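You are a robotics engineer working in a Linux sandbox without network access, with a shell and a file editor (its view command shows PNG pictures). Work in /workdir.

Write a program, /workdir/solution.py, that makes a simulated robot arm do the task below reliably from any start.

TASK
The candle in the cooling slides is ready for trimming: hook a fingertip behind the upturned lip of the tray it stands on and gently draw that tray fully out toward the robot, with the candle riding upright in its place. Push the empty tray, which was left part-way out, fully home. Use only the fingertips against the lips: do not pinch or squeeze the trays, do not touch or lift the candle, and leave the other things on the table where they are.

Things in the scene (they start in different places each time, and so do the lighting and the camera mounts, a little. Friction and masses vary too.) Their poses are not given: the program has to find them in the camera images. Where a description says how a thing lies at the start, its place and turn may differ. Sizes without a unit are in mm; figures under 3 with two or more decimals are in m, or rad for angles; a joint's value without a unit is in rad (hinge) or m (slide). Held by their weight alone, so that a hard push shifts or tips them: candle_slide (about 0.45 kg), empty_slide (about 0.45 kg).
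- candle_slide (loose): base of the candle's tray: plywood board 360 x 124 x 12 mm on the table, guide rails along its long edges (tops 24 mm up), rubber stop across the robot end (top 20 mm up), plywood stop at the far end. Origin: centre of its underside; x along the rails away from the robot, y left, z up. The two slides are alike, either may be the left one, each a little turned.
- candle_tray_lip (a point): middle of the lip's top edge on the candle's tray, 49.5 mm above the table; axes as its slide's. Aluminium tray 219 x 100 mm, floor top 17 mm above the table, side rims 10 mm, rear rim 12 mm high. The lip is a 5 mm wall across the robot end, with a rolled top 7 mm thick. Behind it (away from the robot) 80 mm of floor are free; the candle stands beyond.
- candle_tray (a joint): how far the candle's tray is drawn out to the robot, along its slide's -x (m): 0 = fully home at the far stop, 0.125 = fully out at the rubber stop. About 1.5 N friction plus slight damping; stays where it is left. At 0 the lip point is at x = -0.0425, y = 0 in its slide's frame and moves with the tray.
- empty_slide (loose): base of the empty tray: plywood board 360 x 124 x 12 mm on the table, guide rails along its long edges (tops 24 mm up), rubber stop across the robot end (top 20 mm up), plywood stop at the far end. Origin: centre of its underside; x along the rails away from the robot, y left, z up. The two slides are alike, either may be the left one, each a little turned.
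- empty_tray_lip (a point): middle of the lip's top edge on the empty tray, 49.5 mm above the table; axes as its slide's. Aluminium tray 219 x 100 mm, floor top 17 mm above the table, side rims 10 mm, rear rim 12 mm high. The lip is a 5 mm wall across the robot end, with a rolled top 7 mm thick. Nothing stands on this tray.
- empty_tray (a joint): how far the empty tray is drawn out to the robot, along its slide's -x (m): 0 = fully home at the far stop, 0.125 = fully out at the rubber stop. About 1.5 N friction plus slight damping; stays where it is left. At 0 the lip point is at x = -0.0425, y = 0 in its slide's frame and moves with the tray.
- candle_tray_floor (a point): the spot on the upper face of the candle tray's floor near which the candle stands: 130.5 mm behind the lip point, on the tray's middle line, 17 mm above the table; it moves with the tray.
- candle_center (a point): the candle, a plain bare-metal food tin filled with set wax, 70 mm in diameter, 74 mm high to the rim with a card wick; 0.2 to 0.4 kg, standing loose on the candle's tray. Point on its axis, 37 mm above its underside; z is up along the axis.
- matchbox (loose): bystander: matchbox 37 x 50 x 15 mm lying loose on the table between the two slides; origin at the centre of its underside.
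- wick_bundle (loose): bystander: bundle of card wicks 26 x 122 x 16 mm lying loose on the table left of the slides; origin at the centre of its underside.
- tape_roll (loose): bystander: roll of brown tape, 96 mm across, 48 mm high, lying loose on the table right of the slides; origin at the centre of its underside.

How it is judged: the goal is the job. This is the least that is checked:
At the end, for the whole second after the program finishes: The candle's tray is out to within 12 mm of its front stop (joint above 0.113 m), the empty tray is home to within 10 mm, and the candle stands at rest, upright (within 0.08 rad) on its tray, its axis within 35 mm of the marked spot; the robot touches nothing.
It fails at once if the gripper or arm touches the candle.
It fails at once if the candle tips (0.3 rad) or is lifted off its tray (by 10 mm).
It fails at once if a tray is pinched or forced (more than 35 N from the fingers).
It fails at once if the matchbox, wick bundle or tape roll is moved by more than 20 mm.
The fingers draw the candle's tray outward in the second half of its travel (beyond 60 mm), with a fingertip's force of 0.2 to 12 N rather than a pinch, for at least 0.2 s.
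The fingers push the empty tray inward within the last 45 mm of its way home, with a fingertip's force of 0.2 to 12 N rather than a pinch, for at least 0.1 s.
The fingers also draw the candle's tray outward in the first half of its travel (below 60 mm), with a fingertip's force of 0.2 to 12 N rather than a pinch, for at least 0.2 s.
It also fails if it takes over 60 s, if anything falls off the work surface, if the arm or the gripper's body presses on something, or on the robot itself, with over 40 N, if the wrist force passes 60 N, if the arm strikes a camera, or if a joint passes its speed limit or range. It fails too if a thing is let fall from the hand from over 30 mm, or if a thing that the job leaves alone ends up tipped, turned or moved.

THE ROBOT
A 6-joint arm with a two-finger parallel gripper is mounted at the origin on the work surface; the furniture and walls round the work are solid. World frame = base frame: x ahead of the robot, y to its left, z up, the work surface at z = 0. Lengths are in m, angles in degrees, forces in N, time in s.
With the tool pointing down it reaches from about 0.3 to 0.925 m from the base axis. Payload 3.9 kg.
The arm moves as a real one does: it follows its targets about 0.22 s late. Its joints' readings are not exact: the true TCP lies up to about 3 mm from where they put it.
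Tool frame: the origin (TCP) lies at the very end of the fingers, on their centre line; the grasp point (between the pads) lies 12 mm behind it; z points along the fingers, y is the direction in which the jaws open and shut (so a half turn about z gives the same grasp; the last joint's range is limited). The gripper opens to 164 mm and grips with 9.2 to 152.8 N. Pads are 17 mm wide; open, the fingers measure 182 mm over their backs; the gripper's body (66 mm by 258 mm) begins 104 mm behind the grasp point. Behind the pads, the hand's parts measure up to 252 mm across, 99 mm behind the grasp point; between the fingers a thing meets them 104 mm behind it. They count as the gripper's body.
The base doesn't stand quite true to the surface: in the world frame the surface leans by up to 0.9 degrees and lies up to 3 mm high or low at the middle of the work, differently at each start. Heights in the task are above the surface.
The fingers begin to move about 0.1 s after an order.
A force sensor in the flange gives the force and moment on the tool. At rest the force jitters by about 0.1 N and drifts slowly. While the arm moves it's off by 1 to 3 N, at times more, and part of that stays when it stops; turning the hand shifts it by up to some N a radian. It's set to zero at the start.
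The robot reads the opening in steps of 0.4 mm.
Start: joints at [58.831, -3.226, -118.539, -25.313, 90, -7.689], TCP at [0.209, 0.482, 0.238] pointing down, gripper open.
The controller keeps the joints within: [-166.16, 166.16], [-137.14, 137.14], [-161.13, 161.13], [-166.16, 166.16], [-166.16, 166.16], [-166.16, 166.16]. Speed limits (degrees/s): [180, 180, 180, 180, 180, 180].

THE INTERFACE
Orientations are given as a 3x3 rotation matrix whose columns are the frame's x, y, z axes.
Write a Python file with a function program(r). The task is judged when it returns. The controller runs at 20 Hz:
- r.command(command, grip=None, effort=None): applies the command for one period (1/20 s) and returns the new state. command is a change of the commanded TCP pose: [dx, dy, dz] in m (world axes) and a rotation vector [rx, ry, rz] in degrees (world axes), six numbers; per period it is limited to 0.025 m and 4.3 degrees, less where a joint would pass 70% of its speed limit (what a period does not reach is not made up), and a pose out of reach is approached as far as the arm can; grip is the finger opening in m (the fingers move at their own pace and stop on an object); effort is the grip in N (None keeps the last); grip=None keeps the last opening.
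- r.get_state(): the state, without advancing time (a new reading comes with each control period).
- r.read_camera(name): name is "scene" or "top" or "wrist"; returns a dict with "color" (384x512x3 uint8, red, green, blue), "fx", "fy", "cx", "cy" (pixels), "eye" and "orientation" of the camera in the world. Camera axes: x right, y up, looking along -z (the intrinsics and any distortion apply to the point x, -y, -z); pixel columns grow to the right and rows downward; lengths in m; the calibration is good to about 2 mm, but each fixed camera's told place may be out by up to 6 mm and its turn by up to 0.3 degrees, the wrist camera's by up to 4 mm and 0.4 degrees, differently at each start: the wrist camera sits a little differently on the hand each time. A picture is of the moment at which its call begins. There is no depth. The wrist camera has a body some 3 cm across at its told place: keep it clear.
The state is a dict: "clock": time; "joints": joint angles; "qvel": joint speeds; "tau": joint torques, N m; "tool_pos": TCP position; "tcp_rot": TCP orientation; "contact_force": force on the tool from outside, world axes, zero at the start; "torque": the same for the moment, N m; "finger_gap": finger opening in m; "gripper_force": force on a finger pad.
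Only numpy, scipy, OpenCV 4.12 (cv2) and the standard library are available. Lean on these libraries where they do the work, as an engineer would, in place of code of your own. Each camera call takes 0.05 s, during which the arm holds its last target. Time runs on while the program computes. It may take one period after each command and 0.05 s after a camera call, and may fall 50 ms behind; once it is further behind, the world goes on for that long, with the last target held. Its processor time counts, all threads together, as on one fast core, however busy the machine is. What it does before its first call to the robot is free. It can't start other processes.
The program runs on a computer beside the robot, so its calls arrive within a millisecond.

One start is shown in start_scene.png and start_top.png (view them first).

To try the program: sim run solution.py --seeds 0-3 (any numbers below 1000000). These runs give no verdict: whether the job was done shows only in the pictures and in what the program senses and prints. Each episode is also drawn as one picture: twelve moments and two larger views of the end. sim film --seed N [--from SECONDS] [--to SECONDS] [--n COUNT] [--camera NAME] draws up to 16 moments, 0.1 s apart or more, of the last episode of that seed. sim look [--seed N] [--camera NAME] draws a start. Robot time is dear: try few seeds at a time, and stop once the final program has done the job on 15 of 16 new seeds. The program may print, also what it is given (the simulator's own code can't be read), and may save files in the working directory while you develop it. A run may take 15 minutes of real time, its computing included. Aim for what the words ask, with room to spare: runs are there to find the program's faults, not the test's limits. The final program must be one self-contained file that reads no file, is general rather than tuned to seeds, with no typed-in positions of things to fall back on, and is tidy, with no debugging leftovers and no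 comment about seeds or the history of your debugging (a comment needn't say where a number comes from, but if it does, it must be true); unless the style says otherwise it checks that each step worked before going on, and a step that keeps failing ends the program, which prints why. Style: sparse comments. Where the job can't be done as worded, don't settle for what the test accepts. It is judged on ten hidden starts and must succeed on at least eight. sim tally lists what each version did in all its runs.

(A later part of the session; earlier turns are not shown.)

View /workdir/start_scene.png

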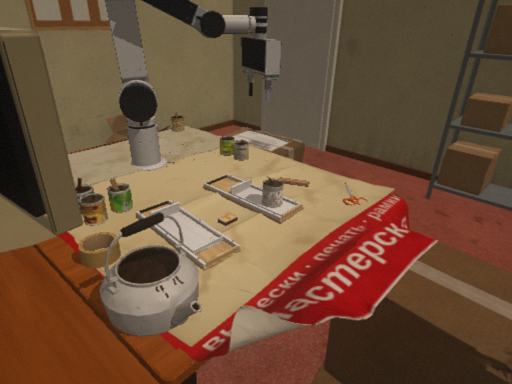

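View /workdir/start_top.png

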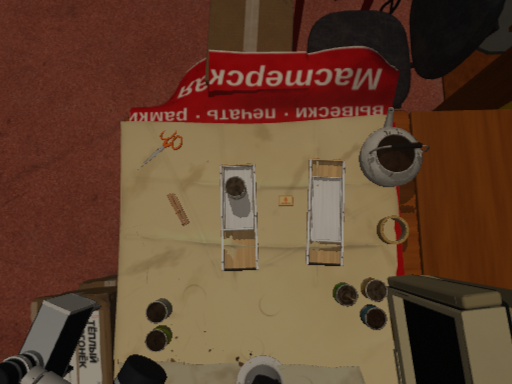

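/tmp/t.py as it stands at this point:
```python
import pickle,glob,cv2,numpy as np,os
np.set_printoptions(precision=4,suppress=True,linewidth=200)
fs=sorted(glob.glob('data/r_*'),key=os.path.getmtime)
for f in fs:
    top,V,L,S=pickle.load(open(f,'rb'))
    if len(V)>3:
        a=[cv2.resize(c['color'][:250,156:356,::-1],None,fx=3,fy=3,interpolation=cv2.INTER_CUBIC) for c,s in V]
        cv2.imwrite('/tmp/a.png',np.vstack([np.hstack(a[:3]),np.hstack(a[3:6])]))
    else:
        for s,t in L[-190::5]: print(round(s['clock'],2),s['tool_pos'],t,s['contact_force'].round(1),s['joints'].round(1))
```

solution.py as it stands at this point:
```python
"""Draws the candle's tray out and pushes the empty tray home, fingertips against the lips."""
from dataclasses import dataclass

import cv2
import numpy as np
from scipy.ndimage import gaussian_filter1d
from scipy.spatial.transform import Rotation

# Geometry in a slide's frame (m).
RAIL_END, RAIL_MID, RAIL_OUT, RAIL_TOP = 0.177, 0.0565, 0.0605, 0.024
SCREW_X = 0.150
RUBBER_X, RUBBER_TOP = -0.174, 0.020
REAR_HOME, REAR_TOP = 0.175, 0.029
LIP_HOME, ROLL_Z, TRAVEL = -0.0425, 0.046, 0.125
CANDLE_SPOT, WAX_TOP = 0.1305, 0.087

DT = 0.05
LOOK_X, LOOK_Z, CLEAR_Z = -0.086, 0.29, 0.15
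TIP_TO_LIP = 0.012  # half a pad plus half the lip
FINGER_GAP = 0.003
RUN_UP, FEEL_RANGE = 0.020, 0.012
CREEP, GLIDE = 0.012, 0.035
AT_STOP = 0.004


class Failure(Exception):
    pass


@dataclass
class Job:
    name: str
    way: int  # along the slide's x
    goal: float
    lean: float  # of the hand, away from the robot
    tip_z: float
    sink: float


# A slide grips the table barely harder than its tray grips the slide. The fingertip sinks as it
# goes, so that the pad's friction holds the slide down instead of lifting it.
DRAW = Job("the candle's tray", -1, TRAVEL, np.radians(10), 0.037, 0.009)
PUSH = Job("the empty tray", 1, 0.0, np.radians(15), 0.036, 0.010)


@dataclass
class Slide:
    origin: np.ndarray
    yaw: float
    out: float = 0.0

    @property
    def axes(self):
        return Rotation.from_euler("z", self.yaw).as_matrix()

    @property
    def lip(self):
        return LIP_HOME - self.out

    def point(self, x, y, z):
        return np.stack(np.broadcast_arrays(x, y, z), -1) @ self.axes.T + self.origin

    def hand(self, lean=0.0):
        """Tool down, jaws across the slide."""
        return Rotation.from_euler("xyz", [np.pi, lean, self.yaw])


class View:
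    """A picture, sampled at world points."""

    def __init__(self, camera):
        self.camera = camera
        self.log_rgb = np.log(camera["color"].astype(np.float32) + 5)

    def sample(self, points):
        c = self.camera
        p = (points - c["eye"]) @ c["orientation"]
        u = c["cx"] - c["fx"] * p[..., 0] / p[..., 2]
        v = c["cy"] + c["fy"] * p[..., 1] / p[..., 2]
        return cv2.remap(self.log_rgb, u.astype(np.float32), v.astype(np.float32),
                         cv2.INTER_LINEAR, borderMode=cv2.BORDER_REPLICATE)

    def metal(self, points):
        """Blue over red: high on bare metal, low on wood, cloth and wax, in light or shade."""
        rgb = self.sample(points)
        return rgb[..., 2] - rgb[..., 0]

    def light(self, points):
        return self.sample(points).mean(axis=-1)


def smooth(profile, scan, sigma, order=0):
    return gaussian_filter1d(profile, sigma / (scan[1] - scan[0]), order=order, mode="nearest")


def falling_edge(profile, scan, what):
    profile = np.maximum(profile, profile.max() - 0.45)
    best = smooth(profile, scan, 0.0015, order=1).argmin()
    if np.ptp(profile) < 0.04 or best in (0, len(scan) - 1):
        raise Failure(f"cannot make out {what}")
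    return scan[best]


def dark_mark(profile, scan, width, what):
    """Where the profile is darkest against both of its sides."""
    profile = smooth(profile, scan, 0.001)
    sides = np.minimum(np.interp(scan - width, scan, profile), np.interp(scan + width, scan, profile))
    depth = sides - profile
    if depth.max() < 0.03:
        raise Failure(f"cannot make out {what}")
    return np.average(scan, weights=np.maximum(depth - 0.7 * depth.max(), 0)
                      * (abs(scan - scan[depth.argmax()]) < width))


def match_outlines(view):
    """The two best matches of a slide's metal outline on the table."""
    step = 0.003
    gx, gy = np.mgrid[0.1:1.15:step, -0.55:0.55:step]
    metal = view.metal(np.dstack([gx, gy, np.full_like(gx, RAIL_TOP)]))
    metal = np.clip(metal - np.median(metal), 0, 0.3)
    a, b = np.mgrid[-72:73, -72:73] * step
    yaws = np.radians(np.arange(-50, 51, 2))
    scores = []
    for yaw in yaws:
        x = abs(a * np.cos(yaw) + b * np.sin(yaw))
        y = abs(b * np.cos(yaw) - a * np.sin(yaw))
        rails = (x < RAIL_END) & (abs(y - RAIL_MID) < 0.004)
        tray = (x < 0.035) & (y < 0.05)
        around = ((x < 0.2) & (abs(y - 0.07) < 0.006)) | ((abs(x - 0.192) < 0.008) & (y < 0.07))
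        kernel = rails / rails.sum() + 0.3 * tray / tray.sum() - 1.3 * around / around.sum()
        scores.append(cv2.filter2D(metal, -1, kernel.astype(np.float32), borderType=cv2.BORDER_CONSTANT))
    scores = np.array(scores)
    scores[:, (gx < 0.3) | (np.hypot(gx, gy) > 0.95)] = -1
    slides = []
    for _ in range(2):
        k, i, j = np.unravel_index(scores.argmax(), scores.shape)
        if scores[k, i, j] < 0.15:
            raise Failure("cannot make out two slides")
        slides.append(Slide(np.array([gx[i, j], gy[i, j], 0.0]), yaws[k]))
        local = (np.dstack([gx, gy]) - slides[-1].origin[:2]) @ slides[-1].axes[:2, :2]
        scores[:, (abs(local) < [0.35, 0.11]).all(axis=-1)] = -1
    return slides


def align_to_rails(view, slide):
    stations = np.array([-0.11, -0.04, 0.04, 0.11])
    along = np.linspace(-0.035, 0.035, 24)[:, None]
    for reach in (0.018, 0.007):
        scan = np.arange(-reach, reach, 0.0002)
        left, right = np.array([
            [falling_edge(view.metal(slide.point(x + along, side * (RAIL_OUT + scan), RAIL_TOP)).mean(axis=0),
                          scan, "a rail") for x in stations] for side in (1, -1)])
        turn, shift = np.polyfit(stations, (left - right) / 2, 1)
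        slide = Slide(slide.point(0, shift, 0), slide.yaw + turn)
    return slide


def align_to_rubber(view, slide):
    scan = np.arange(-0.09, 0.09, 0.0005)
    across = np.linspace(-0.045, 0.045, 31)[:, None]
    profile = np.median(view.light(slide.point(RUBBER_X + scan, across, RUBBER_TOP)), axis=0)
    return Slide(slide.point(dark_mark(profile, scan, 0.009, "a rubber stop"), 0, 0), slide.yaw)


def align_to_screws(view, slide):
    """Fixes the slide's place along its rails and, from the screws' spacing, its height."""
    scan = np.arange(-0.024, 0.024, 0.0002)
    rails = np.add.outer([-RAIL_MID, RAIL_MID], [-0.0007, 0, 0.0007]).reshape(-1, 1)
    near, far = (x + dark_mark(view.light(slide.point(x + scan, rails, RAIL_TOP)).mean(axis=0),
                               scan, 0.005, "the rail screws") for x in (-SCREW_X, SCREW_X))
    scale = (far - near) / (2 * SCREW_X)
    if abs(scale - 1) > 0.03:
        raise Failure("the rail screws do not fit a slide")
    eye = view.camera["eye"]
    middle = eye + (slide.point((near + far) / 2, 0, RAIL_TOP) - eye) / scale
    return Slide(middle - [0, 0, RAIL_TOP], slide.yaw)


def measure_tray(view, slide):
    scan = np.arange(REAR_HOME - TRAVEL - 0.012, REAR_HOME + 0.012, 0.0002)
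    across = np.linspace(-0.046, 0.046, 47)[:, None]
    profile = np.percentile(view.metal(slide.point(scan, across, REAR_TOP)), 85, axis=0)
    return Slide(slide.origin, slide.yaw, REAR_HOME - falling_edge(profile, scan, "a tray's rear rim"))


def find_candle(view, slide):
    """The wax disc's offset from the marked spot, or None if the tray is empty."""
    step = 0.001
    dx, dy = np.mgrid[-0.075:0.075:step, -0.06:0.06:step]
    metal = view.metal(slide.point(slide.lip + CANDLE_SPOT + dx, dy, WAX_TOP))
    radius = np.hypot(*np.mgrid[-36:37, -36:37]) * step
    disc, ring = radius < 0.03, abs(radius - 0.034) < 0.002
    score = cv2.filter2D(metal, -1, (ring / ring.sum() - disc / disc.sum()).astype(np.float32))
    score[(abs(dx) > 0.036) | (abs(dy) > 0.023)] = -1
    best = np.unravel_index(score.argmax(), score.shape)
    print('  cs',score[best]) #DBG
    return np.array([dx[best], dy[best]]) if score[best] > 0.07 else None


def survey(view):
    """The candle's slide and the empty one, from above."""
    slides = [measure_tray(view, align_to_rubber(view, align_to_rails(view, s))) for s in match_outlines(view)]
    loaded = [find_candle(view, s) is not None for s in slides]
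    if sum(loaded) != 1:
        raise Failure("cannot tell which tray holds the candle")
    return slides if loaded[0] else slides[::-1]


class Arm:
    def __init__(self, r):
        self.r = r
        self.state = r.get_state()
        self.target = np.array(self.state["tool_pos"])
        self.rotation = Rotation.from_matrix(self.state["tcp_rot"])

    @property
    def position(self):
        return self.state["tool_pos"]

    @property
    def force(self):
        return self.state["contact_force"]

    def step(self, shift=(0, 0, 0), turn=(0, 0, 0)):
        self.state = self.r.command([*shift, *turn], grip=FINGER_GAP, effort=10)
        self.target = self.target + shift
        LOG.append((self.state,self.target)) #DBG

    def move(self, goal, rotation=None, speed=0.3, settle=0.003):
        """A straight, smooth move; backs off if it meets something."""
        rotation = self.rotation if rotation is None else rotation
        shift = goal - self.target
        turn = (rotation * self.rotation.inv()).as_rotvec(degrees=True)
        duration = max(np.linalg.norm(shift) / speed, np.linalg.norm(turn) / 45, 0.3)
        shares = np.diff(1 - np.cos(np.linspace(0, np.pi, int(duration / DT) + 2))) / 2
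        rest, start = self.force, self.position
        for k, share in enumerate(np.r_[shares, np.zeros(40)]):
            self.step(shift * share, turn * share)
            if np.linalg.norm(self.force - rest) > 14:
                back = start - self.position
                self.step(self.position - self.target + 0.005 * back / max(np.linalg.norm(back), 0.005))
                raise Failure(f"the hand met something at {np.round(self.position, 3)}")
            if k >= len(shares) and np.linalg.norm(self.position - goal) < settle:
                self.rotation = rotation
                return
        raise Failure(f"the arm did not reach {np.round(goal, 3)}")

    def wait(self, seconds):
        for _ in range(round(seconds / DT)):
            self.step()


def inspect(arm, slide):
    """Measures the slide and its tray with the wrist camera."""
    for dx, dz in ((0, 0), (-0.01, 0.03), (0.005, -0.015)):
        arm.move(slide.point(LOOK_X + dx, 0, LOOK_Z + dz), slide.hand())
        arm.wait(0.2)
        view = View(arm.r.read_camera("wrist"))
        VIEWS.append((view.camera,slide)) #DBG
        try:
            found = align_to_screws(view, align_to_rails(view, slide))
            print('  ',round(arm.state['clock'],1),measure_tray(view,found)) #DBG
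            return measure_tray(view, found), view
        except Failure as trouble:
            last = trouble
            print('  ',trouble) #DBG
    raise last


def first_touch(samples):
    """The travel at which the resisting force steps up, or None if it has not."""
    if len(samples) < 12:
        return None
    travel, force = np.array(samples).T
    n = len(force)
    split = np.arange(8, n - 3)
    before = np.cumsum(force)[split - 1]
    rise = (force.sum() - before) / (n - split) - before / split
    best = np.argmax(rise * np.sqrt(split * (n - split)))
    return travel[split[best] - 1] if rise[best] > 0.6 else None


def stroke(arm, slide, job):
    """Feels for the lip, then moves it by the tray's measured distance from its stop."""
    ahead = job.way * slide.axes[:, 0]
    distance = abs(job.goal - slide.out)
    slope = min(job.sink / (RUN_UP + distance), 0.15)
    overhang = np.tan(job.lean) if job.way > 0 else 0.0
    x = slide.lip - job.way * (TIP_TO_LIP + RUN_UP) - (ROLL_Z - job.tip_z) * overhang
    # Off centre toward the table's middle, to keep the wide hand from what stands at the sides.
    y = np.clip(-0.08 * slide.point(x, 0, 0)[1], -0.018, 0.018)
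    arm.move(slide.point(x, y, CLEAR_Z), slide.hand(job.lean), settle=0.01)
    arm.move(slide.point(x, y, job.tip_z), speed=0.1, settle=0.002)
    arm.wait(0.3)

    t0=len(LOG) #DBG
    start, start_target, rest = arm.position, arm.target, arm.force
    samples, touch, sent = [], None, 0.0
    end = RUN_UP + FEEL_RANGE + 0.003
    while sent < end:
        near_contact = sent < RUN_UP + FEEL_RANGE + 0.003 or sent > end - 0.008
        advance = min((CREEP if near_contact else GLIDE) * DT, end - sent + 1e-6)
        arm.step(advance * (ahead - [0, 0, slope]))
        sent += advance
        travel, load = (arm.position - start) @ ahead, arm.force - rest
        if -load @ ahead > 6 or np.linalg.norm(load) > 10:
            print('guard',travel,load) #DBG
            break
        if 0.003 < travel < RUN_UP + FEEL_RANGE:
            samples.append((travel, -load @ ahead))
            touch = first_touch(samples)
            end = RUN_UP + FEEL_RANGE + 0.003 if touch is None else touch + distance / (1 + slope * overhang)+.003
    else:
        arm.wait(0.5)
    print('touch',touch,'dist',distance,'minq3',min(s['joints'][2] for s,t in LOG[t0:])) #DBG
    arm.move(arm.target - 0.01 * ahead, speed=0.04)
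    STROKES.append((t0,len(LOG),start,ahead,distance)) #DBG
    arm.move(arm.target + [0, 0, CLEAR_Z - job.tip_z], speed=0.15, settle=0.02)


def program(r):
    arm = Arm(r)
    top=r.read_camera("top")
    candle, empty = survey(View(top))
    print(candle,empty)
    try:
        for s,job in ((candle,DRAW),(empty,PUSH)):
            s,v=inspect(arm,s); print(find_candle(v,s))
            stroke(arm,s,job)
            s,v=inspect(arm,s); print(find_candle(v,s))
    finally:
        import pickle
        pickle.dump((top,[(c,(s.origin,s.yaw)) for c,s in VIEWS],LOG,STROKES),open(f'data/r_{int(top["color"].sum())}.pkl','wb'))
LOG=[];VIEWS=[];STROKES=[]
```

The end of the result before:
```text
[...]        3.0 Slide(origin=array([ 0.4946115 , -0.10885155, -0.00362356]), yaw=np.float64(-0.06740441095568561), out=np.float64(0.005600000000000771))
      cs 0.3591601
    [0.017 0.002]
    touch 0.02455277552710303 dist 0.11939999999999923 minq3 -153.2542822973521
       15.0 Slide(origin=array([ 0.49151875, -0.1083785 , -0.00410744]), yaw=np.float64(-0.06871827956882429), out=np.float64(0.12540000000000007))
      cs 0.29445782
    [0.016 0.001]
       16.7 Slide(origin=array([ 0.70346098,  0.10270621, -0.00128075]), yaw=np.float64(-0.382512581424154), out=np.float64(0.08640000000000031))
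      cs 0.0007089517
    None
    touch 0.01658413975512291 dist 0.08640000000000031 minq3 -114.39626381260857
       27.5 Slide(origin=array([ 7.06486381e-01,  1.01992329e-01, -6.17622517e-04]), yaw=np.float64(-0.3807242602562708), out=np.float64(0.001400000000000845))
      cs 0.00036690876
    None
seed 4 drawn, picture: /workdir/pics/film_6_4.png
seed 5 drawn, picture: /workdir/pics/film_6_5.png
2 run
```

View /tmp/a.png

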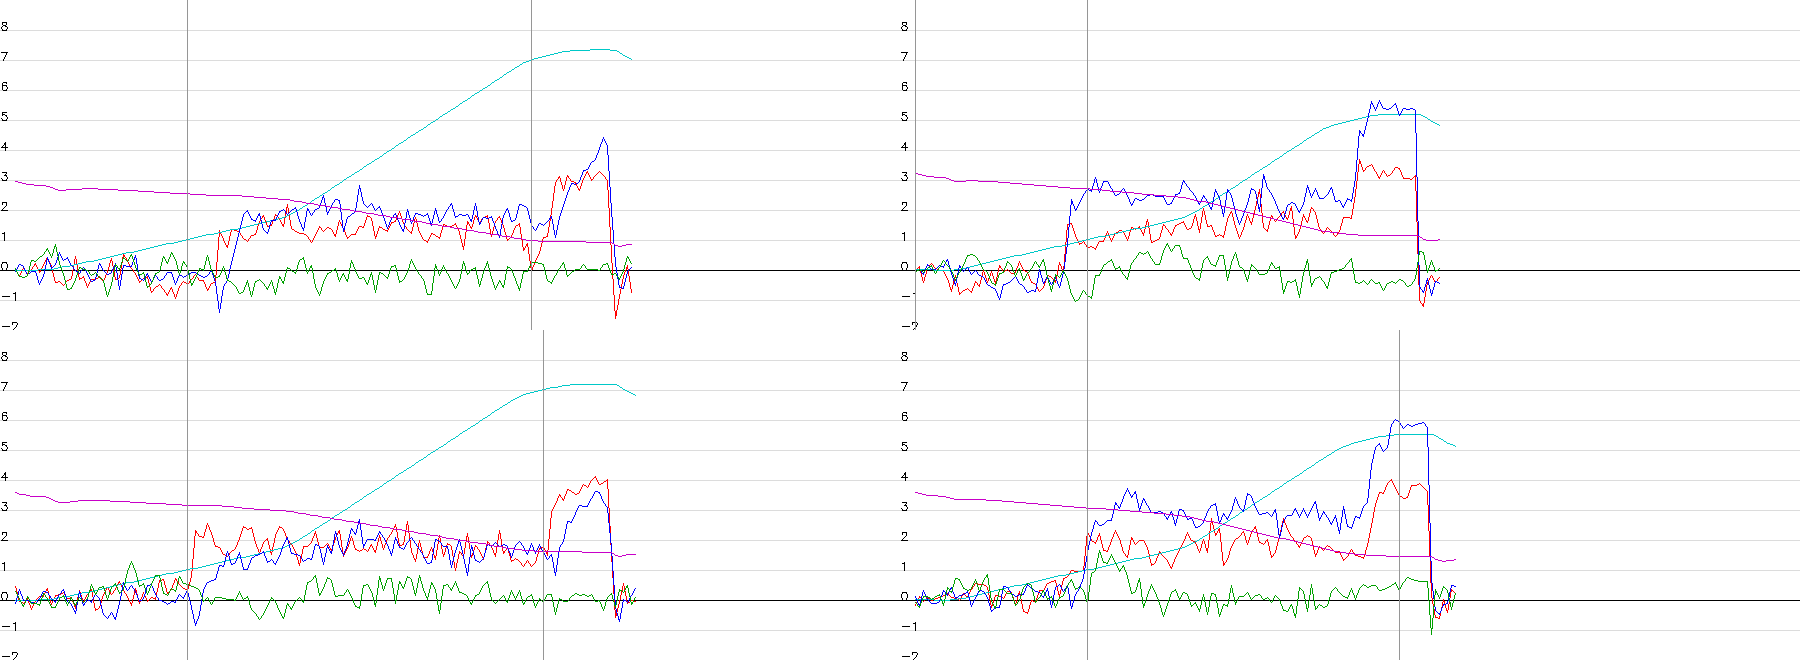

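```bash
cd /workdir; python3 - <<'E'
s=open('solution.py').read()
s="".join(l for l in s.splitlines(True) if '#DBG' not in l)
s=s.replace("REAR_HOME, REAR_TOP = 0.175","REAR_HOME, REAR_TOP = 0.174")
s=s.replace("AT_STOP = 0.004\n","AT_STOP = 0.004\nTRIES, LAST_START = 3, 46.0\n")
s=s.replace('''                back = start - self.position
                self.step(self.position - self.target + 0.005 * back / max(np.linalg.norm(back), 0.005))
''','''                back = start - self.position
                self.halt(0.005 * back / max(np.linalg.norm(back), 0.005))
''')
s=s.replace('''    def wait(self''','''    def halt(self, offset=0.0):
        shift = self.position + offset - self.target
        count = int(np.linalg.norm(shift) / 0.02) + 1
        for _ in range(count):
            self.step(shift / count)

    def wait(self''')
a=s.index("    start, start_target, rest")
s=s[:a]+'''    start, rest = arm.position, arm.force
    samples, sent = [], 0.0
    search_end = end = RUN_UP + FEEL_RANGE + 0.003
    while sent < end:
        speed = GLIDE if search_end < sent < end - 0.008 else CREEP
        advance = min(speed * DT, end - sent + 1e-6)
        arm.step(advance * (ahead - [0, 0, slope]))
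        sent += advance
        travel, load = (arm.position - start) @ ahead, arm.force - rest
        if -load @ ahead > 5 or np.linalg.norm(load) > 9:
            arm.halt()
            break
        if 0.003 < travel < RUN_UP + FEEL_RANGE:
            samples.append((travel, -load @ ahead))
            touch = first_touch(samples)
            end = search_end if touch is None else touch + distance / (1 + slope * overhang)
    else:
        arm.wait(0.5)
    arm.move(arm.target - 0.01 * ahead, speed=0.04)
    arm.move(arm.target + [0, 0, CLEAR_Z - job.tip_z], speed=0.15, settle=0.02)


def check_candle(view, slide):
    offset = find_candle(view, slide)
    if offset is None or np.linalg.norm(offset) > 0.033:
        raise Failure("the candle is not in its place on the tray")


def move_tray(arm, slide, job):
    slide, view = inspect(arm, slide)
    first = slide
    for strokes in range(TRIES + 1):
        if job is DRAW:
            check_candle(view, slide)
        short = job.way * (slide.out - job.goal)
        if short < AT_STOP:
            break
        if strokes == TRIES or arm.state["clock"] > LAST_START:
            raise Failure(f"{job.name} is still {short * 1000:.0f} mm from its stop")
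        stroke(arm, slide, job)
        slide, view = inspect(arm, slide)
    shift = np.linalg.norm((slide.origin - first.origin)[:2])
    print(f"{job.name}: from {first.out * 1000:.1f} to {slide.out * 1000:.1f} mm out "
          f"in {strokes} stroke(s); its slide shifted {shift * 1000:.1f} mm")


def program(r):
    arm = Arm(r)
    try:
        candle_slide, empty_slide = survey(View(r.read_camera("top")))
        move_tray(arm, candle_slide, DRAW)
        move_tray(arm, empty_slide, PUSH)
    except Failure as trouble:
        print(f"Stopped: {trouble}")
'''
open('solution.py','w').write(s)
open('wrap.py','w').write(s+'''
_p=program;_d=dark_mark;_s=stroke;_f=first_touch
LOG=[];VIEWS=[];STROKES=[];T=[None]
def dark_mark(profile,scan,width,what):
    p=smooth(profile,scan,.001);d=np.minimum(np.interp(scan-width,scan,p),np.interp(scan+width,scan,p))-p
    print('  ',what,round(float(d.max()),3),'next',round(float(d[abs(scan-scan[d.argmax()])>width].max()),3),'at',round(scan[d.argmax()],4))
    return _d(profile,scan,width,what)
def first_touch(s):
    T[0]=_f(s);return T[0]
def stroke(a,s,j):
    _s(a,s,j);print('   touch',T[0],s.origin.round(3),'q3',min(x['joints'][2] for x in LOG))
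class W:
    def __init__(s,r): s.r=r
    def get_state(s): return s.r.get_state()
    def command(s,*a,**k): LOG.append(s.r.command(*a,**k));return LOG[-1]
    def read_camera(s,n): VIEWS.append(s.r.read_camera(n));return VIEWS[-1]
def program(r):
    import pickle
    _p(W(r));pickle.dump((VIEWS,LOG),open(f'data/x_{int(VIEWS[0]["color"].sum())}.pkl','wb'))
''')
E
for s in 73 23 37 13; do sim run wrap.py --seeds $s; done
cat > /tmp/t.py <<'E'
import pickle,glob,cv2,numpy as np,os
fs=sorted(glob.glob('data/x_*'),key=os.path.getmtime)[-4:]
o=[]
for f in fs:
    V,L=pickle.load(open(f,'rb'))
    a=[cv2.resize(c['color'][:240,186:326,::-1],None,fx=1.8,fy=1.8,interpolation=cv2.INTER_CUBIC) for c in V[1:5]]
    o.append(np.hstack(a+[a[0]*0]*(4-len(a))))
cv2.imwrite('/tmp/a.png',np.vstack([np.hstack(o[:2]),np.hstack(o[2:])]))
E
python3 /tmp/t.py
```

View /tmp/a.png

```text
seed 73: ran (30.17 s, 0.33 s of it while the program computed)
  peaks (forces smoothed over 0.04 s; joint_speed as a share of its limit): {'wrist_N': 7.87, 'joint_speed': 0.42}
  printed:
       a rubber stop 1.534 next 0.149 at 0.003
       a rubber stop 1.601 next 0.379 at 0.0
       the rail screws 0.011 next 0.004 at -0.0054
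       the rail screws 0.227 next 0.162 at -0.0182
       the rail screws 0.235 next 0.001 at 0.0066
       the rail screws 0.153 next -0.002 at 0.0044
       the rail screws 0.27 next 0.0 at 0.0064
       touch 0.025128066582068898 [ 0.54  -0.282  0.004] q3 -135.76358815867695
       the rail screws 0.087 next 0.003 at -0.0026
       the rail screws 0.255 next 0.0 at -0.0014
    the candle's tray: from 2.8 to 124.6 mm out in 1 stroke(s); its slide shifted 2.1 mm
       the rail screws 0.048 next 0.014 at 0.0048
       the rail screws 0.286 next 0.0 at 0.008
       touch 0.01959600827074949 [0.538 0.048 0.005] q3 -136.22873469420782
       the rail screws 0.143 next 0.015 at 0.0018
       the rail screws 0.275 next 0.001 at -0.0002
    the empty tray: from 50.6 to 0.0 mm out in 1 stroke(s); its slide shifted 0.9 mm
seed 73 drawn, picture: /workdir/pics/film_7_73.png
1 run
seed 23: ran (27.7 s, 0.35 s of it while the program computed)
  peaks (forces smoothed over 0.04 s; joint_speed as a share of its limit): {'wrist_N': 7.25, 'joint_speed': 0.35}
  printed:
       a rubber stop 1.588 next 0.387 at -0.0045
       a rubber stop 1.575 next 0.022 at 0.005
       the rail screws 0.173 next 0.002 at -0.0036
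       the rail screws 0.228 next 0.012 at -0.0004
       touch 0.01914638251030218 [0.589 0.134 0.005] q3 -136.2071590601806
       the rail screws 0.173 next 0.042 at 0.0002
       the rail screws 0.287 next 0.0 at -0.0
    the candle's tray: from 2.2 to 124.6 mm out in 1 stroke(s); its slide shifted 0.2 mm
       the rail screws 0.165 next 0.001 at -0.0028
       the rail screws 0.255 next 0.003 at 0.0014
       touch 0.022582605219266402 [ 0.563 -0.185  0.007] q3 -136.2071590601806
       the rail screws 0.177 next 0.0 at -0.0
       the rail screws 0.335 next 0.001 at -0.0002
    the empty tray: from 59.0 to 0.2 mm out in 1 stroke(s); its slide shifted 0.1 mm
seed 23 drawn, picture: /workdir/pics/film_8_23.png
1 run
seed 37: ran (28.99 s, 0.34 s of it while the program computed)
  peaks (forces smoothed over 0.04 s; joint_speed as a share of its limit): {'wrist_N': 3.64, 'joint_speed': 0.53}
  printed:
       a rubber stop 1.649 next 0.044 at -0.0055
       a rubber stop 1.646 next 0.12 at 0.0005
       the rail screws 0.211 next -0.001 at -0.002
       the rail screws 0.32 next 0.0 at -0.0028
       touch 0.02216004927710063 [ 0.576 -0.222 -0.001] q3 -135.39963274032834
       the rail screws 0.201 next 0.002 at -0.0004
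       the rail screws 0.325 next 0.002 at -0.0
    the candle's tray: from 0.6 to 125.0 mm out in 1 stroke(s); its slide shifted 0.2 mm
       the rail screws 0.206 next 0.0 at 0.0026
       the rail screws 0.299 next 0.0 at 0.0002
       touch 0.01778526620310949 [ 0.56   0.04  -0.004] q3 -136.8342501781262
       the rail screws 0.2 next 0.0 at 0.0002
       the rail screws 0.317 next 0.002 at -0.0
    the empty tray: from 77.0 to 0.6 mm out in 1 stroke(s); its slide shifted 0.2 mm
seed 37 drawn, picture: /workdir/pics/film_9_37.png
1 run
seed 13: ran (29.12 s, 0.37 s of it while the program computed)
  peaks (forces smoothed over 0.04 s; joint_speed as a share of its limit): {'wrist_N': 3.58, 'joint_speed': 0.38}
  printed:
       a rubber stop 1.049 next 0.027 at 0.001
       a rubber stop 1.004 next 0.162 at -0.003
       the rail screws 0.216 next 0.002 at -0.0014
       the rail screws 0.269 next 0.0 at -0.0008
       touch 0.022727079995629652 [ 0.579 -0.237  0.001] q3 -134.24386895216796
       the rail screws 0.205 next 0.006 at -0.0006
       the rail screws 0.3 next 0.0 at -0.0004
    the candle's tray: from 2.0 to 124.6 mm out in 1 stroke(s); its slide shifted 0.4 mm
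       the rail screws 0.144 next 0.009 at -0.0006
       the rail screws 0.291 next 0.002 at 0.0006
       touch 0.01834355886763215 [0.698 0.032 0.002] q3 -134.24386895216796
       the rail screws 0.154 next 0.01 at 0.0002
       the rail screws 0.282 next 0.0 at -0.0002
    the empty tray: from 81.2 to 0.8 mm out in 1 stroke(s); its slide shifted 0.0 mm
seed 13 drawn, picture: /workdir/pics/film_10_13.png
1 run
```

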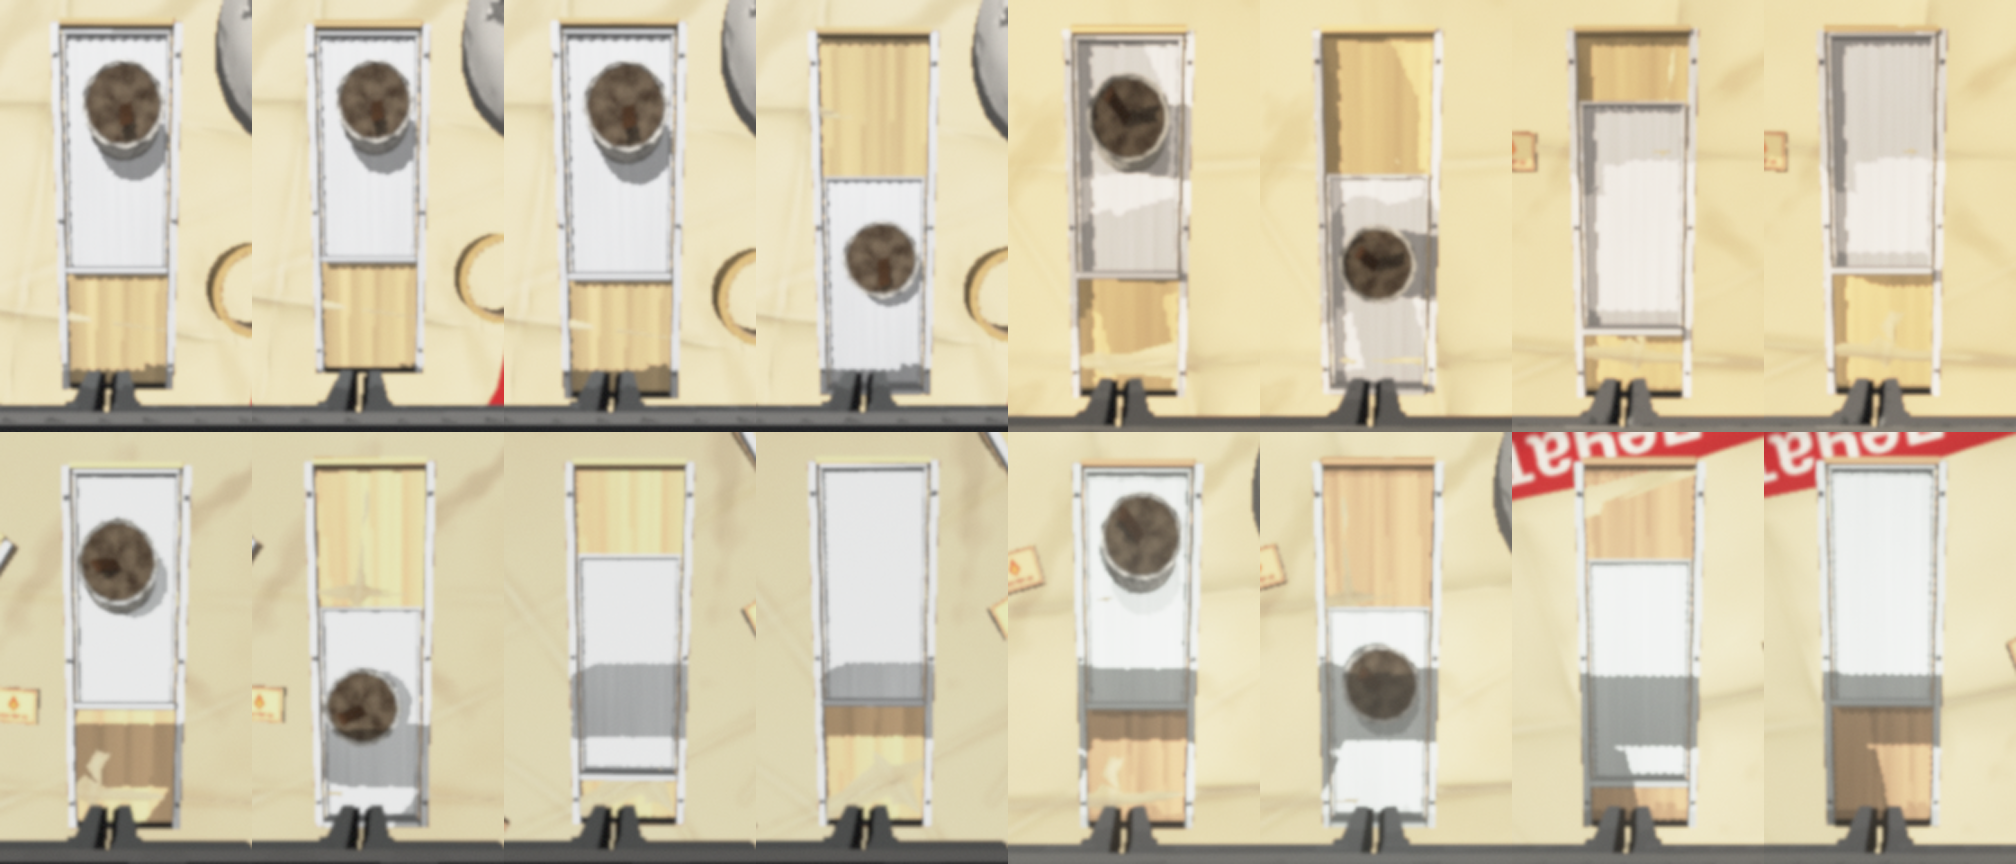

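```bash
cd /workdir; python3 - <<'E'
s=open('solution.py').read()
a=s.index("def dark_mark");b=s.index("def match_outlines")
s=s[:a]+'''def darkness(profile, scan, width):
    """How much darker the profile is than both of its sides."""
    profile = smooth(profile, scan, 0.001)
    sides = np.minimum(np.interp(scan - width, scan, profile), np.interp(scan + width, scan, profile))
    return np.maximum(sides - profile, 0)


'''+s[b:]
a=s.index("    return Slide(slide.point(dark_mark");b=s.index("def measure_tray")
s=s[:a]+'''    dark = darkness(profile, scan, 0.009)
    if dark.max() < 0.3:
        raise Failure("cannot make out a rubber stop")
    return Slide(slide.point(scan[dark.argmax()], 0, 0), slide.yaw)


def align_to_screws(view, slide):
    """Fixes the slide's place along its rails and, from the screws' spacing, its height."""
    scan = np.arange(-0.19, 0.19, 0.0002)
    strip = np.array([[-0.0007], [0], [0.0007]])
    dark = np.mean([darkness(view.light(slide.point(scan, y + strip, RAIL_TOP)).mean(axis=0), scan, 0.005)
                    for y in (-RAIL_MID, RAIL_MID)], axis=0)
    shifts, scales = np.mgrid[-0.025:0.025:0.0002, 0.97:1.03:0.001].reshape(2, -1)
    marks = np.interp(shifts[:, None] + np.outer(scales, SCREWS), scan, dark)
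    best = np.sqrt(marks).sum(axis=1).argmax()
    if np.sum(marks[best] > 0.05) < 2:
        raise Failure("cannot make out the rail screws")
    eye = view.camera["eye"]
    middle = eye + (slide.point(shifts[best], 0, RAIL_TOP) - eye) / scales[best]
    return Slide(middle - [0, 0, RAIL_TOP], slide.yaw)


'''+s[b:]
s=s.replace("SCREW_X = 0.150","SCREWS = (-0.150, 0.0, 0.150)")
s=s.replace("((0, 0), (-0.01, 0.03), (0.005, -0.015))","((0, 0), (-0.02, 0.04), (0.015, 0.06))")
open('solution.py','w').write(s)
E
cat > /tmp/t.py <<'E'
import sys;sys.path.insert(0,'/workdir')
import solution
src=open('/workdir/solution.py').read().replace('    eye = view.camera["eye"]\n','    eye = view.camera["eye"];print("  ",marks[best].round(2),[round(1e3*(scan[np.argmax(dark*(abs(scan-p)<.004))]-p),1) for p in shifts[best]+scales[best]*np.array(SCREWS)],end=" ")\n')
exec(src)
import pickle,glob,os
np.set_printoptions(precision=4,suppress=True,linewidth=200)
for f in sorted(glob.glob('data/x_*'),key=os.path.getmtime):
    V,L=pickle.load(open(f,'rb'));sl=survey(View(V[0]));print(f)
    for c in V[1:]:
        s=min(sl,key=lambda s:np.linalg.norm((s.origin-c['eye'])[:2]));v=View(c)
        s=measure_tray(v,align_to_screws(v,align_to_rails(v,s)));print(s.origin,round(s.yaw,3),round(s.out*1e3,1),find_candle(v,s))
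    F=np.array([s['contact_force'] for s in L]);dev=np.linalg.norm(F-np.array([np.median(F[max(0,i-40):i+40],0) for i in range(len(F))]),axis=1)
    for i in np.argsort(-dev)[:4]: print('     peak',round(L[i]['clock'],2),L[i]['tool_pos'],F[i],round(dev[i],1))
E
python3 /tmp/t.py; sim film --seed 73 --from 7 --to 17 --n 6 --camera top
```

```text
data/x_47122575.pkl
   [0.02 0.23 0.24] [np.float64(0.4), np.float64(-0.6), np.float64(0.4)] [ 0.5405 -0.2822  0.002 ] 0.142 2.2 [ 0.007 -0.007]
   [0.15 0.2  0.23] [np.float64(0.4), np.float64(-0.6), np.float64(0.0)] [ 0.5406 -0.282   0.0021] 0.141 2.4 [ 0.007 -0.007]
   [0.15 0.24 0.27] [np.float64(0.4), np.float64(0.0), np.float64(0.0)] [ 0.5401 -0.2823  0.0038] 0.142 2.6 [ 0.007 -0.007]
   [0.09 0.25 0.24] [np.float64(-0.1), np.float64(0.2), np.float64(-0.2)] [ 0.5382 -0.2824  0.0055] 0.142 124.8 [ 0.009 -0.007]
   [0.07 0.18 0.29] [np.float64(0.6), np.float64(0.0), np.float64(0.0)] [0.5388 0.0483 0.004 ] 0.048 50.6 None
   [0.15 0.25 0.26] [np.float64(0.6), np.float64(-0.2), np.float64(0.3)] [0.5389 0.0484 0.0025] 0.049 -0.4 None
     peak 26.23 [0.4791 0.0424 0.0323] [-8.3415  1.8251  7.6241] 5.2
     peak 5.67 [ 0.467  -0.2919  0.2567] [-5.6049  1.1097  3.5165] 4.6
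     peak 26.57 [0.4793 0.0424 0.0323] [-7.2076  2.0714  6.784 ] 4.4
     peak 26.27 [0.4791 0.0424 0.0323] [-7.5406  2.0587  7.1652] 4.3
data/x_38476716.pkl
   [0.16 0.21 0.23] [np.float64(0.3), np.float64(0.0), np.float64(0.1)] [0.5885 0.1335 0.0049] -0.119 2.2 [ 0.003 -0.002]
   [0.16 0.22 0.27] [np.float64(0.2), np.float64(0.0), np.float64(0.1)] [0.5887 0.1335 0.0045] -0.122 124.6 [ 0.002 -0.001]
   [0.16 0.18 0.25] [np.float64(0.2), np.float64(-0.6), np.float64(0.3)] [ 0.5632 -0.1848  0.0064] 0.07 59.0 None
   [0.16 0.16 0.31] [np.float64(0.4), np.float64(-0.4), np.float64(0.1)] [ 0.563  -0.1849  0.0065] 0.071 0.2 None
     peak 0.9 [0.2349 0.4532 0.243 ] [-0.2737  1.5493 -0.0827] 6.0
     peak 0.85 [0.2279 0.4608 0.2417] [-1.6468  1.5086 -0.7294] 5.8
     peak 0.75 [0.2175 0.4723 0.2399] [-1.361   1.6213 -0.2131] 5.6
     peak 0.7 [0.214  0.4763 0.2393] [-1.3484  1.5172 -0.3043] 5.4
data/x_42401863.pkl
   [0.21 0.26 0.31] [np.float64(0.2), np.float64(-0.2), np.float64(0.3)] [ 0.5754 -0.222  -0.0015] 0.056 0.4 [-0.007  0.007]
   [0.19 0.24 0.32] [np.float64(0.1), np.float64(0.0), np.float64(0.2)] [ 0.5752 -0.2221 -0.0005] 0.056 124.8 [-0.007  0.006]
   [0.19 0.16 0.29] [np.float64(0.2), np.float64(-0.2), np.float64(0.2)] [ 0.56    0.0405 -0.004 ] -0.563 76.8 None
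   [0.2  0.13 0.3 ] [np.float64(0.1), np.float64(-0.4), np.float64(0.2)] [ 0.5603  0.0405 -0.0045] -0.565 0.4 None
     peak 3.79 [ 0.5088 -0.2185  0.2608] [0.954  1.8994 3.575 ] 4.3
     peak 4.09 [ 0.552  -0.2079  0.1725] [ 5.1555  2.7104 -3.7084] 4.2
     peak 4.04 [ 0.547  -0.2095  0.1838] [ 6.1945  1.7911 -2.7284] 4.2
     peak 26.79 [0.4936 0.0719 0.1451] [ 5.9248  0.866  -3.5759] 4.0
data/x_46093791.pkl
   [0.21 0.09 0.26] [np.float64(-0.1), np.float64(0.0), np.float64(-0.1)] [ 0.5794 -0.2366  0.001 ] -0.072 2.2 [ 0.014 -0.004]
   [0.2  0.09 0.29] [np.float64(0.1), np.float64(0.2), np.float64(-0.0)] [ 0.5788 -0.2365  0.0015] -0.072 124.6 [ 0.013 -0.003]
   [0.14 0.18 0.29] [np.float64(0.0), np.float64(0.0), np.float64(-0.2)] [0.6984 0.0321 0.002 ] -0.227 81.4 None
   [0.15 0.21 0.27] [np.float64(-0.1), np.float64(0.2), np.float64(-0.1)] [0.6984 0.032  0.001 ] -0.228 1.0 None
     peak 3.77 [ 0.5062 -0.2206  0.273 ] [0.3722 3.4686 3.7659] 4.5
     peak 17.42 [0.613  0.0619 0.2824] [4.0526 2.8121 4.2553] 4.2
     peak 3.82 [ 0.5126 -0.2206  0.2614] [0.2242 3.091  3.2363] 4.2
     peak 3.72 [ 0.5014 -0.2205  0.2816] [-0.1787  3.2004  2.7715] 4.1
picture: /workdir/pics/part_1_73.png
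```

View /workdir/pics/part_1_73.png

```bash
cd /workdir; cat solution.py
```

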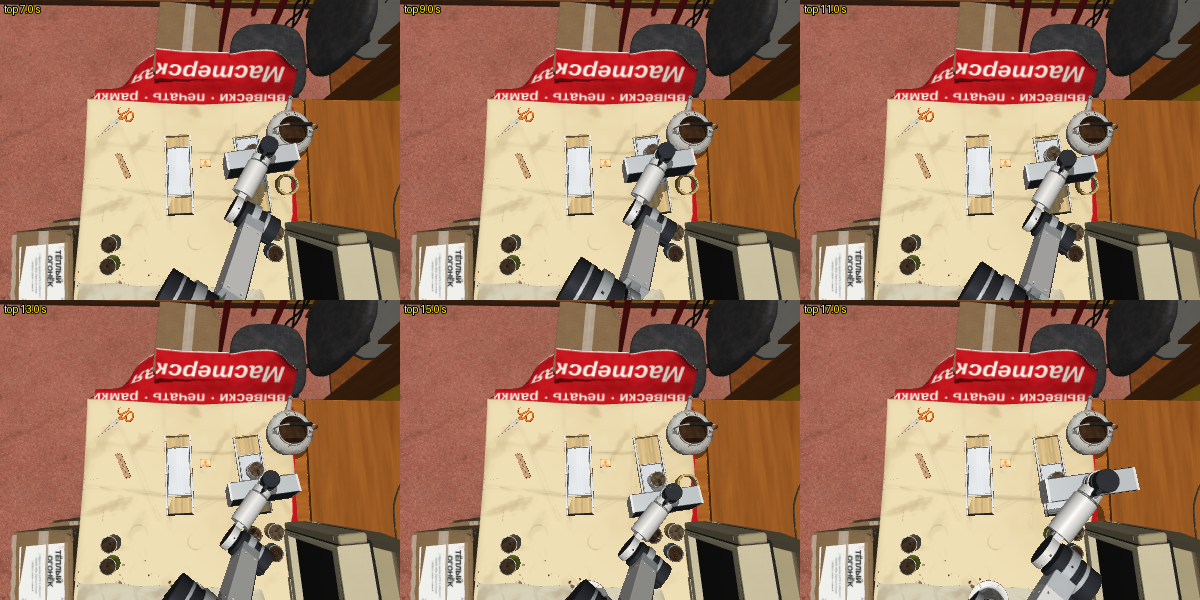

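```text
"""Draws the candle's tray out and pushes the empty tray home, fingertips against the lips."""
from dataclasses import dataclass

import cv2
import numpy as np
from scipy.ndimage import gaussian_filter1d
from scipy.spatial.transform import Rotation

# Geometry in a slide's frame (m).
RAIL_END, RAIL_MID, RAIL_OUT, RAIL_TOP = 0.177, 0.0565, 0.0605, 0.024
SCREWS = (-0.150, 0.0, 0.150)
RUBBER_X, RUBBER_TOP = -0.174, 0.020
REAR_HOME, REAR_TOP = 0.174, 0.029
LIP_HOME, ROLL_Z, TRAVEL = -0.0425, 0.046, 0.125
CANDLE_SPOT, WAX_TOP = 0.1305, 0.087

DT = 0.05
LOOK_X, LOOK_Z, CLEAR_Z = -0.086, 0.29, 0.15
TIP_TO_LIP = 0.012  # half a pad plus half the lip
FINGER_GAP = 0.003
RUN_UP, FEEL_RANGE = 0.020, 0.012
CREEP, GLIDE = 0.012, 0.035
AT_STOP = 0.004
TRIES, LAST_START = 3, 46.0


class Failure(Exception):
    pass


@dataclass
class Job:
    name: str
    way: int  # along the slide's x
    goal: float
    lean: float  # of the hand, away from the robot
    tip_z: float
    sink: float


# A slide grips the table barely harder than its tray grips the slide. The fingertip sinks as it
# goes, so that the pad's friction holds the slide down instead of lifting it.
DRAW = Job("the candle's tray", -1, TRAVEL, np.radians(10), 0.037, 0.009)
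PUSH = Job("the empty tray", 1, 0.0, np.radians(15), 0.036, 0.010)


@dataclass
class Slide:
    origin: np.ndarray
    yaw: float
    out: float = 0.0

    @property
    def axes(self):
        return Rotation.from_euler("z", self.yaw).as_matrix()

    @property
    def lip(self):
        return LIP_HOME - self.out

    def point(self, x, y, z):
        return np.stack(np.broadcast_arrays(x, y, z), -1) @ self.axes.T + self.origin

    def hand(self, lean=0.0):
        """Tool down, jaws across the slide."""
        return Rotation.from_euler("xyz", [np.pi, lean, self.yaw])


class View:
    """A picture, sampled at world points."""

    def __init__(self, camera):
        self.camera = camera
        self.log_rgb = np.log(camera["color"].astype(np.float32) + 5)

    def sample(self, points):
        c = self.camera
        p = (points - c["eye"]) @ c["orientation"]
        u = c["cx"] - c["fx"] * p[..., 0] / p[..., 2]
        v = c["cy"] + c["fy"] * p[..., 1] / p[..., 2]
        return cv2.remap(self.log_rgb, u.astype(np.float32), v.astype(np.float32),
                         cv2.INTER_LINEAR, borderMode=cv2.BORDER_REPLICATE)

    def metal(self, points):
        """Blue over red: high on bare metal, low on wood, cloth and wax, in light or shade."""
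        rgb = self.sample(points)
        return rgb[..., 2] - rgb[..., 0]

    def light(self, points):
        return self.sample(points).mean(axis=-1)


def smooth(profile, scan, sigma, order=0):
    return gaussian_filter1d(profile, sigma / (scan[1] - scan[0]), order=order, mode="nearest")


def falling_edge(profile, scan, what):
    profile = np.maximum(profile, profile.max() - 0.45)
    best = smooth(profile, scan, 0.0015, order=1).argmin()
    if np.ptp(profile) < 0.04 or best in (0, len(scan) - 1):
        raise Failure(f"cannot make out {what}")
    return scan[best]


def darkness(profile, scan, width):
    """How much darker the profile is than both of its sides."""
    profile = smooth(profile, scan, 0.001)
    sides = np.minimum(np.interp(scan - width, scan, profile), np.interp(scan + width, scan, profile))
    return np.maximum(sides - profile, 0)


def match_outlines(view):
    """The two best matches of a slide's metal outline on the table."""
    step = 0.003
    gx, gy = np.mgrid[0.1:1.15:step, -0.55:0.55:step]
    metal = view.metal(np.dstack([gx, gy, np.full_like(gx, RAIL_TOP)]))
    metal = np.clip(metal - np.median(metal), 0, 0.3)
    a, b = np.mgrid[-72:73, -72:73] * step
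    yaws = np.radians(np.arange(-50, 51, 2))
    scores = []
    for yaw in yaws:
        x = abs(a * np.cos(yaw) + b * np.sin(yaw))
        y = abs(b * np.cos(yaw) - a * np.sin(yaw))
        rails = (x < RAIL_END) & (abs(y - RAIL_MID) < 0.004)
        tray = (x < 0.035) & (y < 0.05)
        around = ((x < 0.2) & (abs(y - 0.07) < 0.006)) | ((abs(x - 0.192) < 0.008) & (y < 0.07))
        kernel = rails / rails.sum() + 0.3 * tray / tray.sum() - 1.3 * around / around.sum()
        scores.append(cv2.filter2D(metal, -1, kernel.astype(np.float32), borderType=cv2.BORDER_CONSTANT))
    scores = np.array(scores)
    scores[:, (gx < 0.3) | (np.hypot(gx, gy) > 0.95)] = -1
    slides = []
    for _ in range(2):
        k, i, j = np.unravel_index(scores.argmax(), scores.shape)
        if scores[k, i, j] < 0.15:
            raise Failure("cannot make out two slides")
        slides.append(Slide(np.array([gx[i, j], gy[i, j], 0.0]), yaws[k]))
        local = (np.dstack([gx, gy]) - slides[-1].origin[:2]) @ slides[-1].axes[:2, :2]
        scores[:, (abs(local) < [0.35, 0.11]).all(axis=-1)] = -1
    return slides


def align_to_rails(view, slide):
    stations = np.array([-0.11, -0.04, 0.04, 0.11])
    along = np.linspace(-0.035, 0.035, 24)[:, None]
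    for reach in (0.018, 0.007):
        scan = np.arange(-reach, reach, 0.0002)
        left, right = np.array([
            [falling_edge(view.metal(slide.point(x + along, side * (RAIL_OUT + scan), RAIL_TOP)).mean(axis=0),
                          scan, "a rail") for x in stations] for side in (1, -1)])
        turn, shift = np.polyfit(stations, (left - right) / 2, 1)
        slide = Slide(slide.point(0, shift, 0), slide.yaw + turn)
    return slide


def align_to_rubber(view, slide):
    scan = np.arange(-0.09, 0.09, 0.0005)
    across = np.linspace(-0.045, 0.045, 31)[:, None]
    profile = np.median(view.light(slide.point(RUBBER_X + scan, across, RUBBER_TOP)), axis=0)
    dark = darkness(profile, scan, 0.009)
    if dark.max() < 0.3:
        raise Failure("cannot make out a rubber stop")
    return Slide(slide.point(scan[dark.argmax()], 0, 0), slide.yaw)


def align_to_screws(view, slide):
    """Fixes the slide's place along its rails and, from the screws' spacing, its height."""
    scan = np.arange(-0.19, 0.19, 0.0002)
    strip = np.array([[-0.0007], [0], [0.0007]])
    dark = np.mean([darkness(view.light(slide.point(scan, y + strip, RAIL_TOP)).mean(axis=0), scan, 0.005)
                    for y in (-RAIL_MID, RAIL_MID)], axis=0)
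    shifts, scales = np.mgrid[-0.025:0.025:0.0002, 0.97:1.03:0.001].reshape(2, -1)
    marks = np.interp(shifts[:, None] + np.outer(scales, SCREWS), scan, dark)
    best = np.sqrt(marks).sum(axis=1).argmax()
    if np.sum(marks[best] > 0.05) < 2:
        raise Failure("cannot make out the rail screws")
    eye = view.camera["eye"]
    middle = eye + (slide.point(shifts[best], 0, RAIL_TOP) - eye) / scales[best]
    return Slide(middle - [0, 0, RAIL_TOP], slide.yaw)


def measure_tray(view, slide):
    scan = np.arange(REAR_HOME - TRAVEL - 0.012, REAR_HOME + 0.012, 0.0002)
    across = np.linspace(-0.046, 0.046, 47)[:, None]
    profile = np.percentile(view.metal(slide.point(scan, across, REAR_TOP)), 85, axis=0)
    return Slide(slide.origin, slide.yaw, REAR_HOME - falling_edge(profile, scan, "a tray's rear rim"))


def find_candle(view, slide):
    """The wax disc's offset from the marked spot, or None if the tray is empty."""
    step = 0.001
    dx, dy = np.mgrid[-0.075:0.075:step, -0.06:0.06:step]
    metal = view.metal(slide.point(slide.lip + CANDLE_SPOT + dx, dy, WAX_TOP))
    radius = np.hypot(*np.mgrid[-36:37, -36:37]) * step
    disc, ring = radius < 0.03, abs(radius - 0.034) < 0.002
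    score = cv2.filter2D(metal, -1, (ring / ring.sum() - disc / disc.sum()).astype(np.float32))
    score[(abs(dx) > 0.036) | (abs(dy) > 0.023)] = -1
    best = np.unravel_index(score.argmax(), score.shape)
    return np.array([dx[best], dy[best]]) if score[best] > 0.07 else None


def survey(view):
    """The candle's slide and the empty one, from above."""
    slides = [measure_tray(view, align_to_rubber(view, align_to_rails(view, s))) for s in match_outlines(view)]
    loaded = [find_candle(view, s) is not None for s in slides]
    if sum(loaded) != 1:
        raise Failure("cannot tell which tray holds the candle")
    return slides if loaded[0] else slides[::-1]


class Arm:
    def __init__(self, r):
        self.r = r
        self.state = r.get_state()
        self.target = np.array(self.state["tool_pos"])
        self.rotation = Rotation.from_matrix(self.state["tcp_rot"])

    @property
    def position(self):
        return self.state["tool_pos"]

    @property
    def force(self):
        return self.state["contact_force"]

    def step(self, shift=(0, 0, 0), turn=(0, 0, 0)):
        self.state = self.r.command([*shift, *turn], grip=FINGER_GAP, effort=10)
        self.target = self.target + shift

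    def move(self, goal, rotation=None, speed=0.3, settle=0.003):
        """A straight, smooth move; backs off if it meets something."""
        rotation = self.rotation if rotation is None else rotation
        shift = goal - self.target
        turn = (rotation * self.rotation.inv()).as_rotvec(degrees=True)
        duration = max(np.linalg.norm(shift) / speed, np.linalg.norm(turn) / 45, 0.3)
        shares = np.diff(1 - np.cos(np.linspace(0, np.pi, int(duration / DT) + 2))) / 2
        rest, start = self.force, self.position
        for k, share in enumerate(np.r_[shares, np.zeros(40)]):
            self.step(shift * share, turn * share)
            if np.linalg.norm(self.force - rest) > 14:
                back = start - self.position
                self.halt(0.005 * back / max(np.linalg.norm(back), 0.005))
                raise Failure(f"the hand met something at {np.round(self.position, 3)}")
            if k >= len(shares) and np.linalg.norm(self.position - goal) < settle:
                self.rotation = rotation
                return
        raise Failure(f"the arm did not reach {np.round(goal, 3)}")

    def halt(self, offset=0.0):
        shift = self.position + offset - self.target
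        count = int(np.linalg.norm(shift) / 0.02) + 1
        for _ in range(count):
            self.step(shift / count)

    def wait(self, seconds):
        for _ in range(round(seconds / DT)):
            self.step()


def inspect(arm, slide):
    """Measures the slide and its tray with the wrist camera."""
    for dx, dz in ((0, 0), (-0.02, 0.04), (0.015, 0.06)):
        arm.move(slide.point(LOOK_X + dx, 0, LOOK_Z + dz), slide.hand())
        arm.wait(0.2)
        view = View(arm.r.read_camera("wrist"))
        try:
            found = align_to_screws(view, align_to_rails(view, slide))
            return measure_tray(view, found), view
        except Failure as trouble:
            last = trouble
    raise last


def first_touch(samples):
    """The travel at which the resisting force steps up, or None if it has not."""
    if len(samples) < 12:
        return None
    travel, force = np.array(samples).T
    n = len(force)
    split = np.arange(8, n - 3)
    before = np.cumsum(force)[split - 1]
    rise = (force.sum() - before) / (n - split) - before / split
    best = np.argmax(rise * np.sqrt(split * (n - split)))
    return travel[split[best] - 1] if rise[best] > 0.6 else None


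def stroke(arm, slide, job):
    """Feels for the lip, then moves it by the tray's measured distance from its stop."""
    ahead = job.way * slide.axes[:, 0]
    distance = abs(job.goal - slide.out)
    slope = min(job.sink / (RUN_UP + distance), 0.15)
    overhang = np.tan(job.lean) if job.way > 0 else 0.0
    x = slide.lip - job.way * (TIP_TO_LIP + RUN_UP) - (ROLL_Z - job.tip_z) * overhang
    # Off centre toward the table's middle, to keep the wide hand from what stands at the sides.
    y = np.clip(-0.08 * slide.point(x, 0, 0)[1], -0.018, 0.018)
    arm.move(slide.point(x, y, CLEAR_Z), slide.hand(job.lean), settle=0.01)
    arm.move(slide.point(x, y, job.tip_z), speed=0.1, settle=0.002)
    arm.wait(0.3)

    start, rest = arm.position, arm.force
    samples, sent = [], 0.0
    search_end = end = RUN_UP + FEEL_RANGE + 0.003
    while sent < end:
        speed = GLIDE if search_end < sent < end - 0.008 else CREEP
        advance = min(speed * DT, end - sent + 1e-6)
        arm.step(advance * (ahead - [0, 0, slope]))
        sent += advance
        travel, load = (arm.position - start) @ ahead, arm.force - rest
        if -load @ ahead > 5 or np.linalg.norm(load) > 9:
            arm.halt()
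            break
        if 0.003 < travel < RUN_UP + FEEL_RANGE:
            samples.append((travel, -load @ ahead))
            touch = first_touch(samples)
            end = search_end if touch is None else touch + distance / (1 + slope * overhang)
    else:
        arm.wait(0.5)
    arm.move(arm.target - 0.01 * ahead, speed=0.04)
    arm.move(arm.target + [0, 0, CLEAR_Z - job.tip_z], speed=0.15, settle=0.02)


def check_candle(view, slide):
    offset = find_candle(view, slide)
    if offset is None or np.linalg.norm(offset) > 0.033:
        raise Failure("the candle is not in its place on the tray")


def move_tray(arm, slide, job):
    slide, view = inspect(arm, slide)
    first = slide
    for strokes in range(TRIES + 1):
        if job is DRAW:
            check_candle(view, slide)
        short = job.way * (slide.out - job.goal)
        if short < AT_STOP:
            break
        if strokes == TRIES or arm.state["clock"] > LAST_START:
            raise Failure(f"{job.name} is still {short * 1000:.0f} mm from its stop")
        stroke(arm, slide, job)
        slide, view = inspect(arm, slide)
    shift = np.linalg.norm((slide.origin - first.origin)[:2])
    print(f"{job.name}: from {first.out * 1000:.1f} to {slide.out * 1000:.1f} mm out "
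          f"in {strokes} stroke(s); its slide shifted {shift * 1000:.1f} mm")


def program(r):
    arm = Arm(r)
    try:
        candle_slide, empty_slide = survey(View(r.read_camera("top")))
        move_tray(arm, candle_slide, DRAW)
        move_tray(arm, empty_slide, PUSH)
    except Failure as trouble:
        print(f"Stopped: {trouble}")
```

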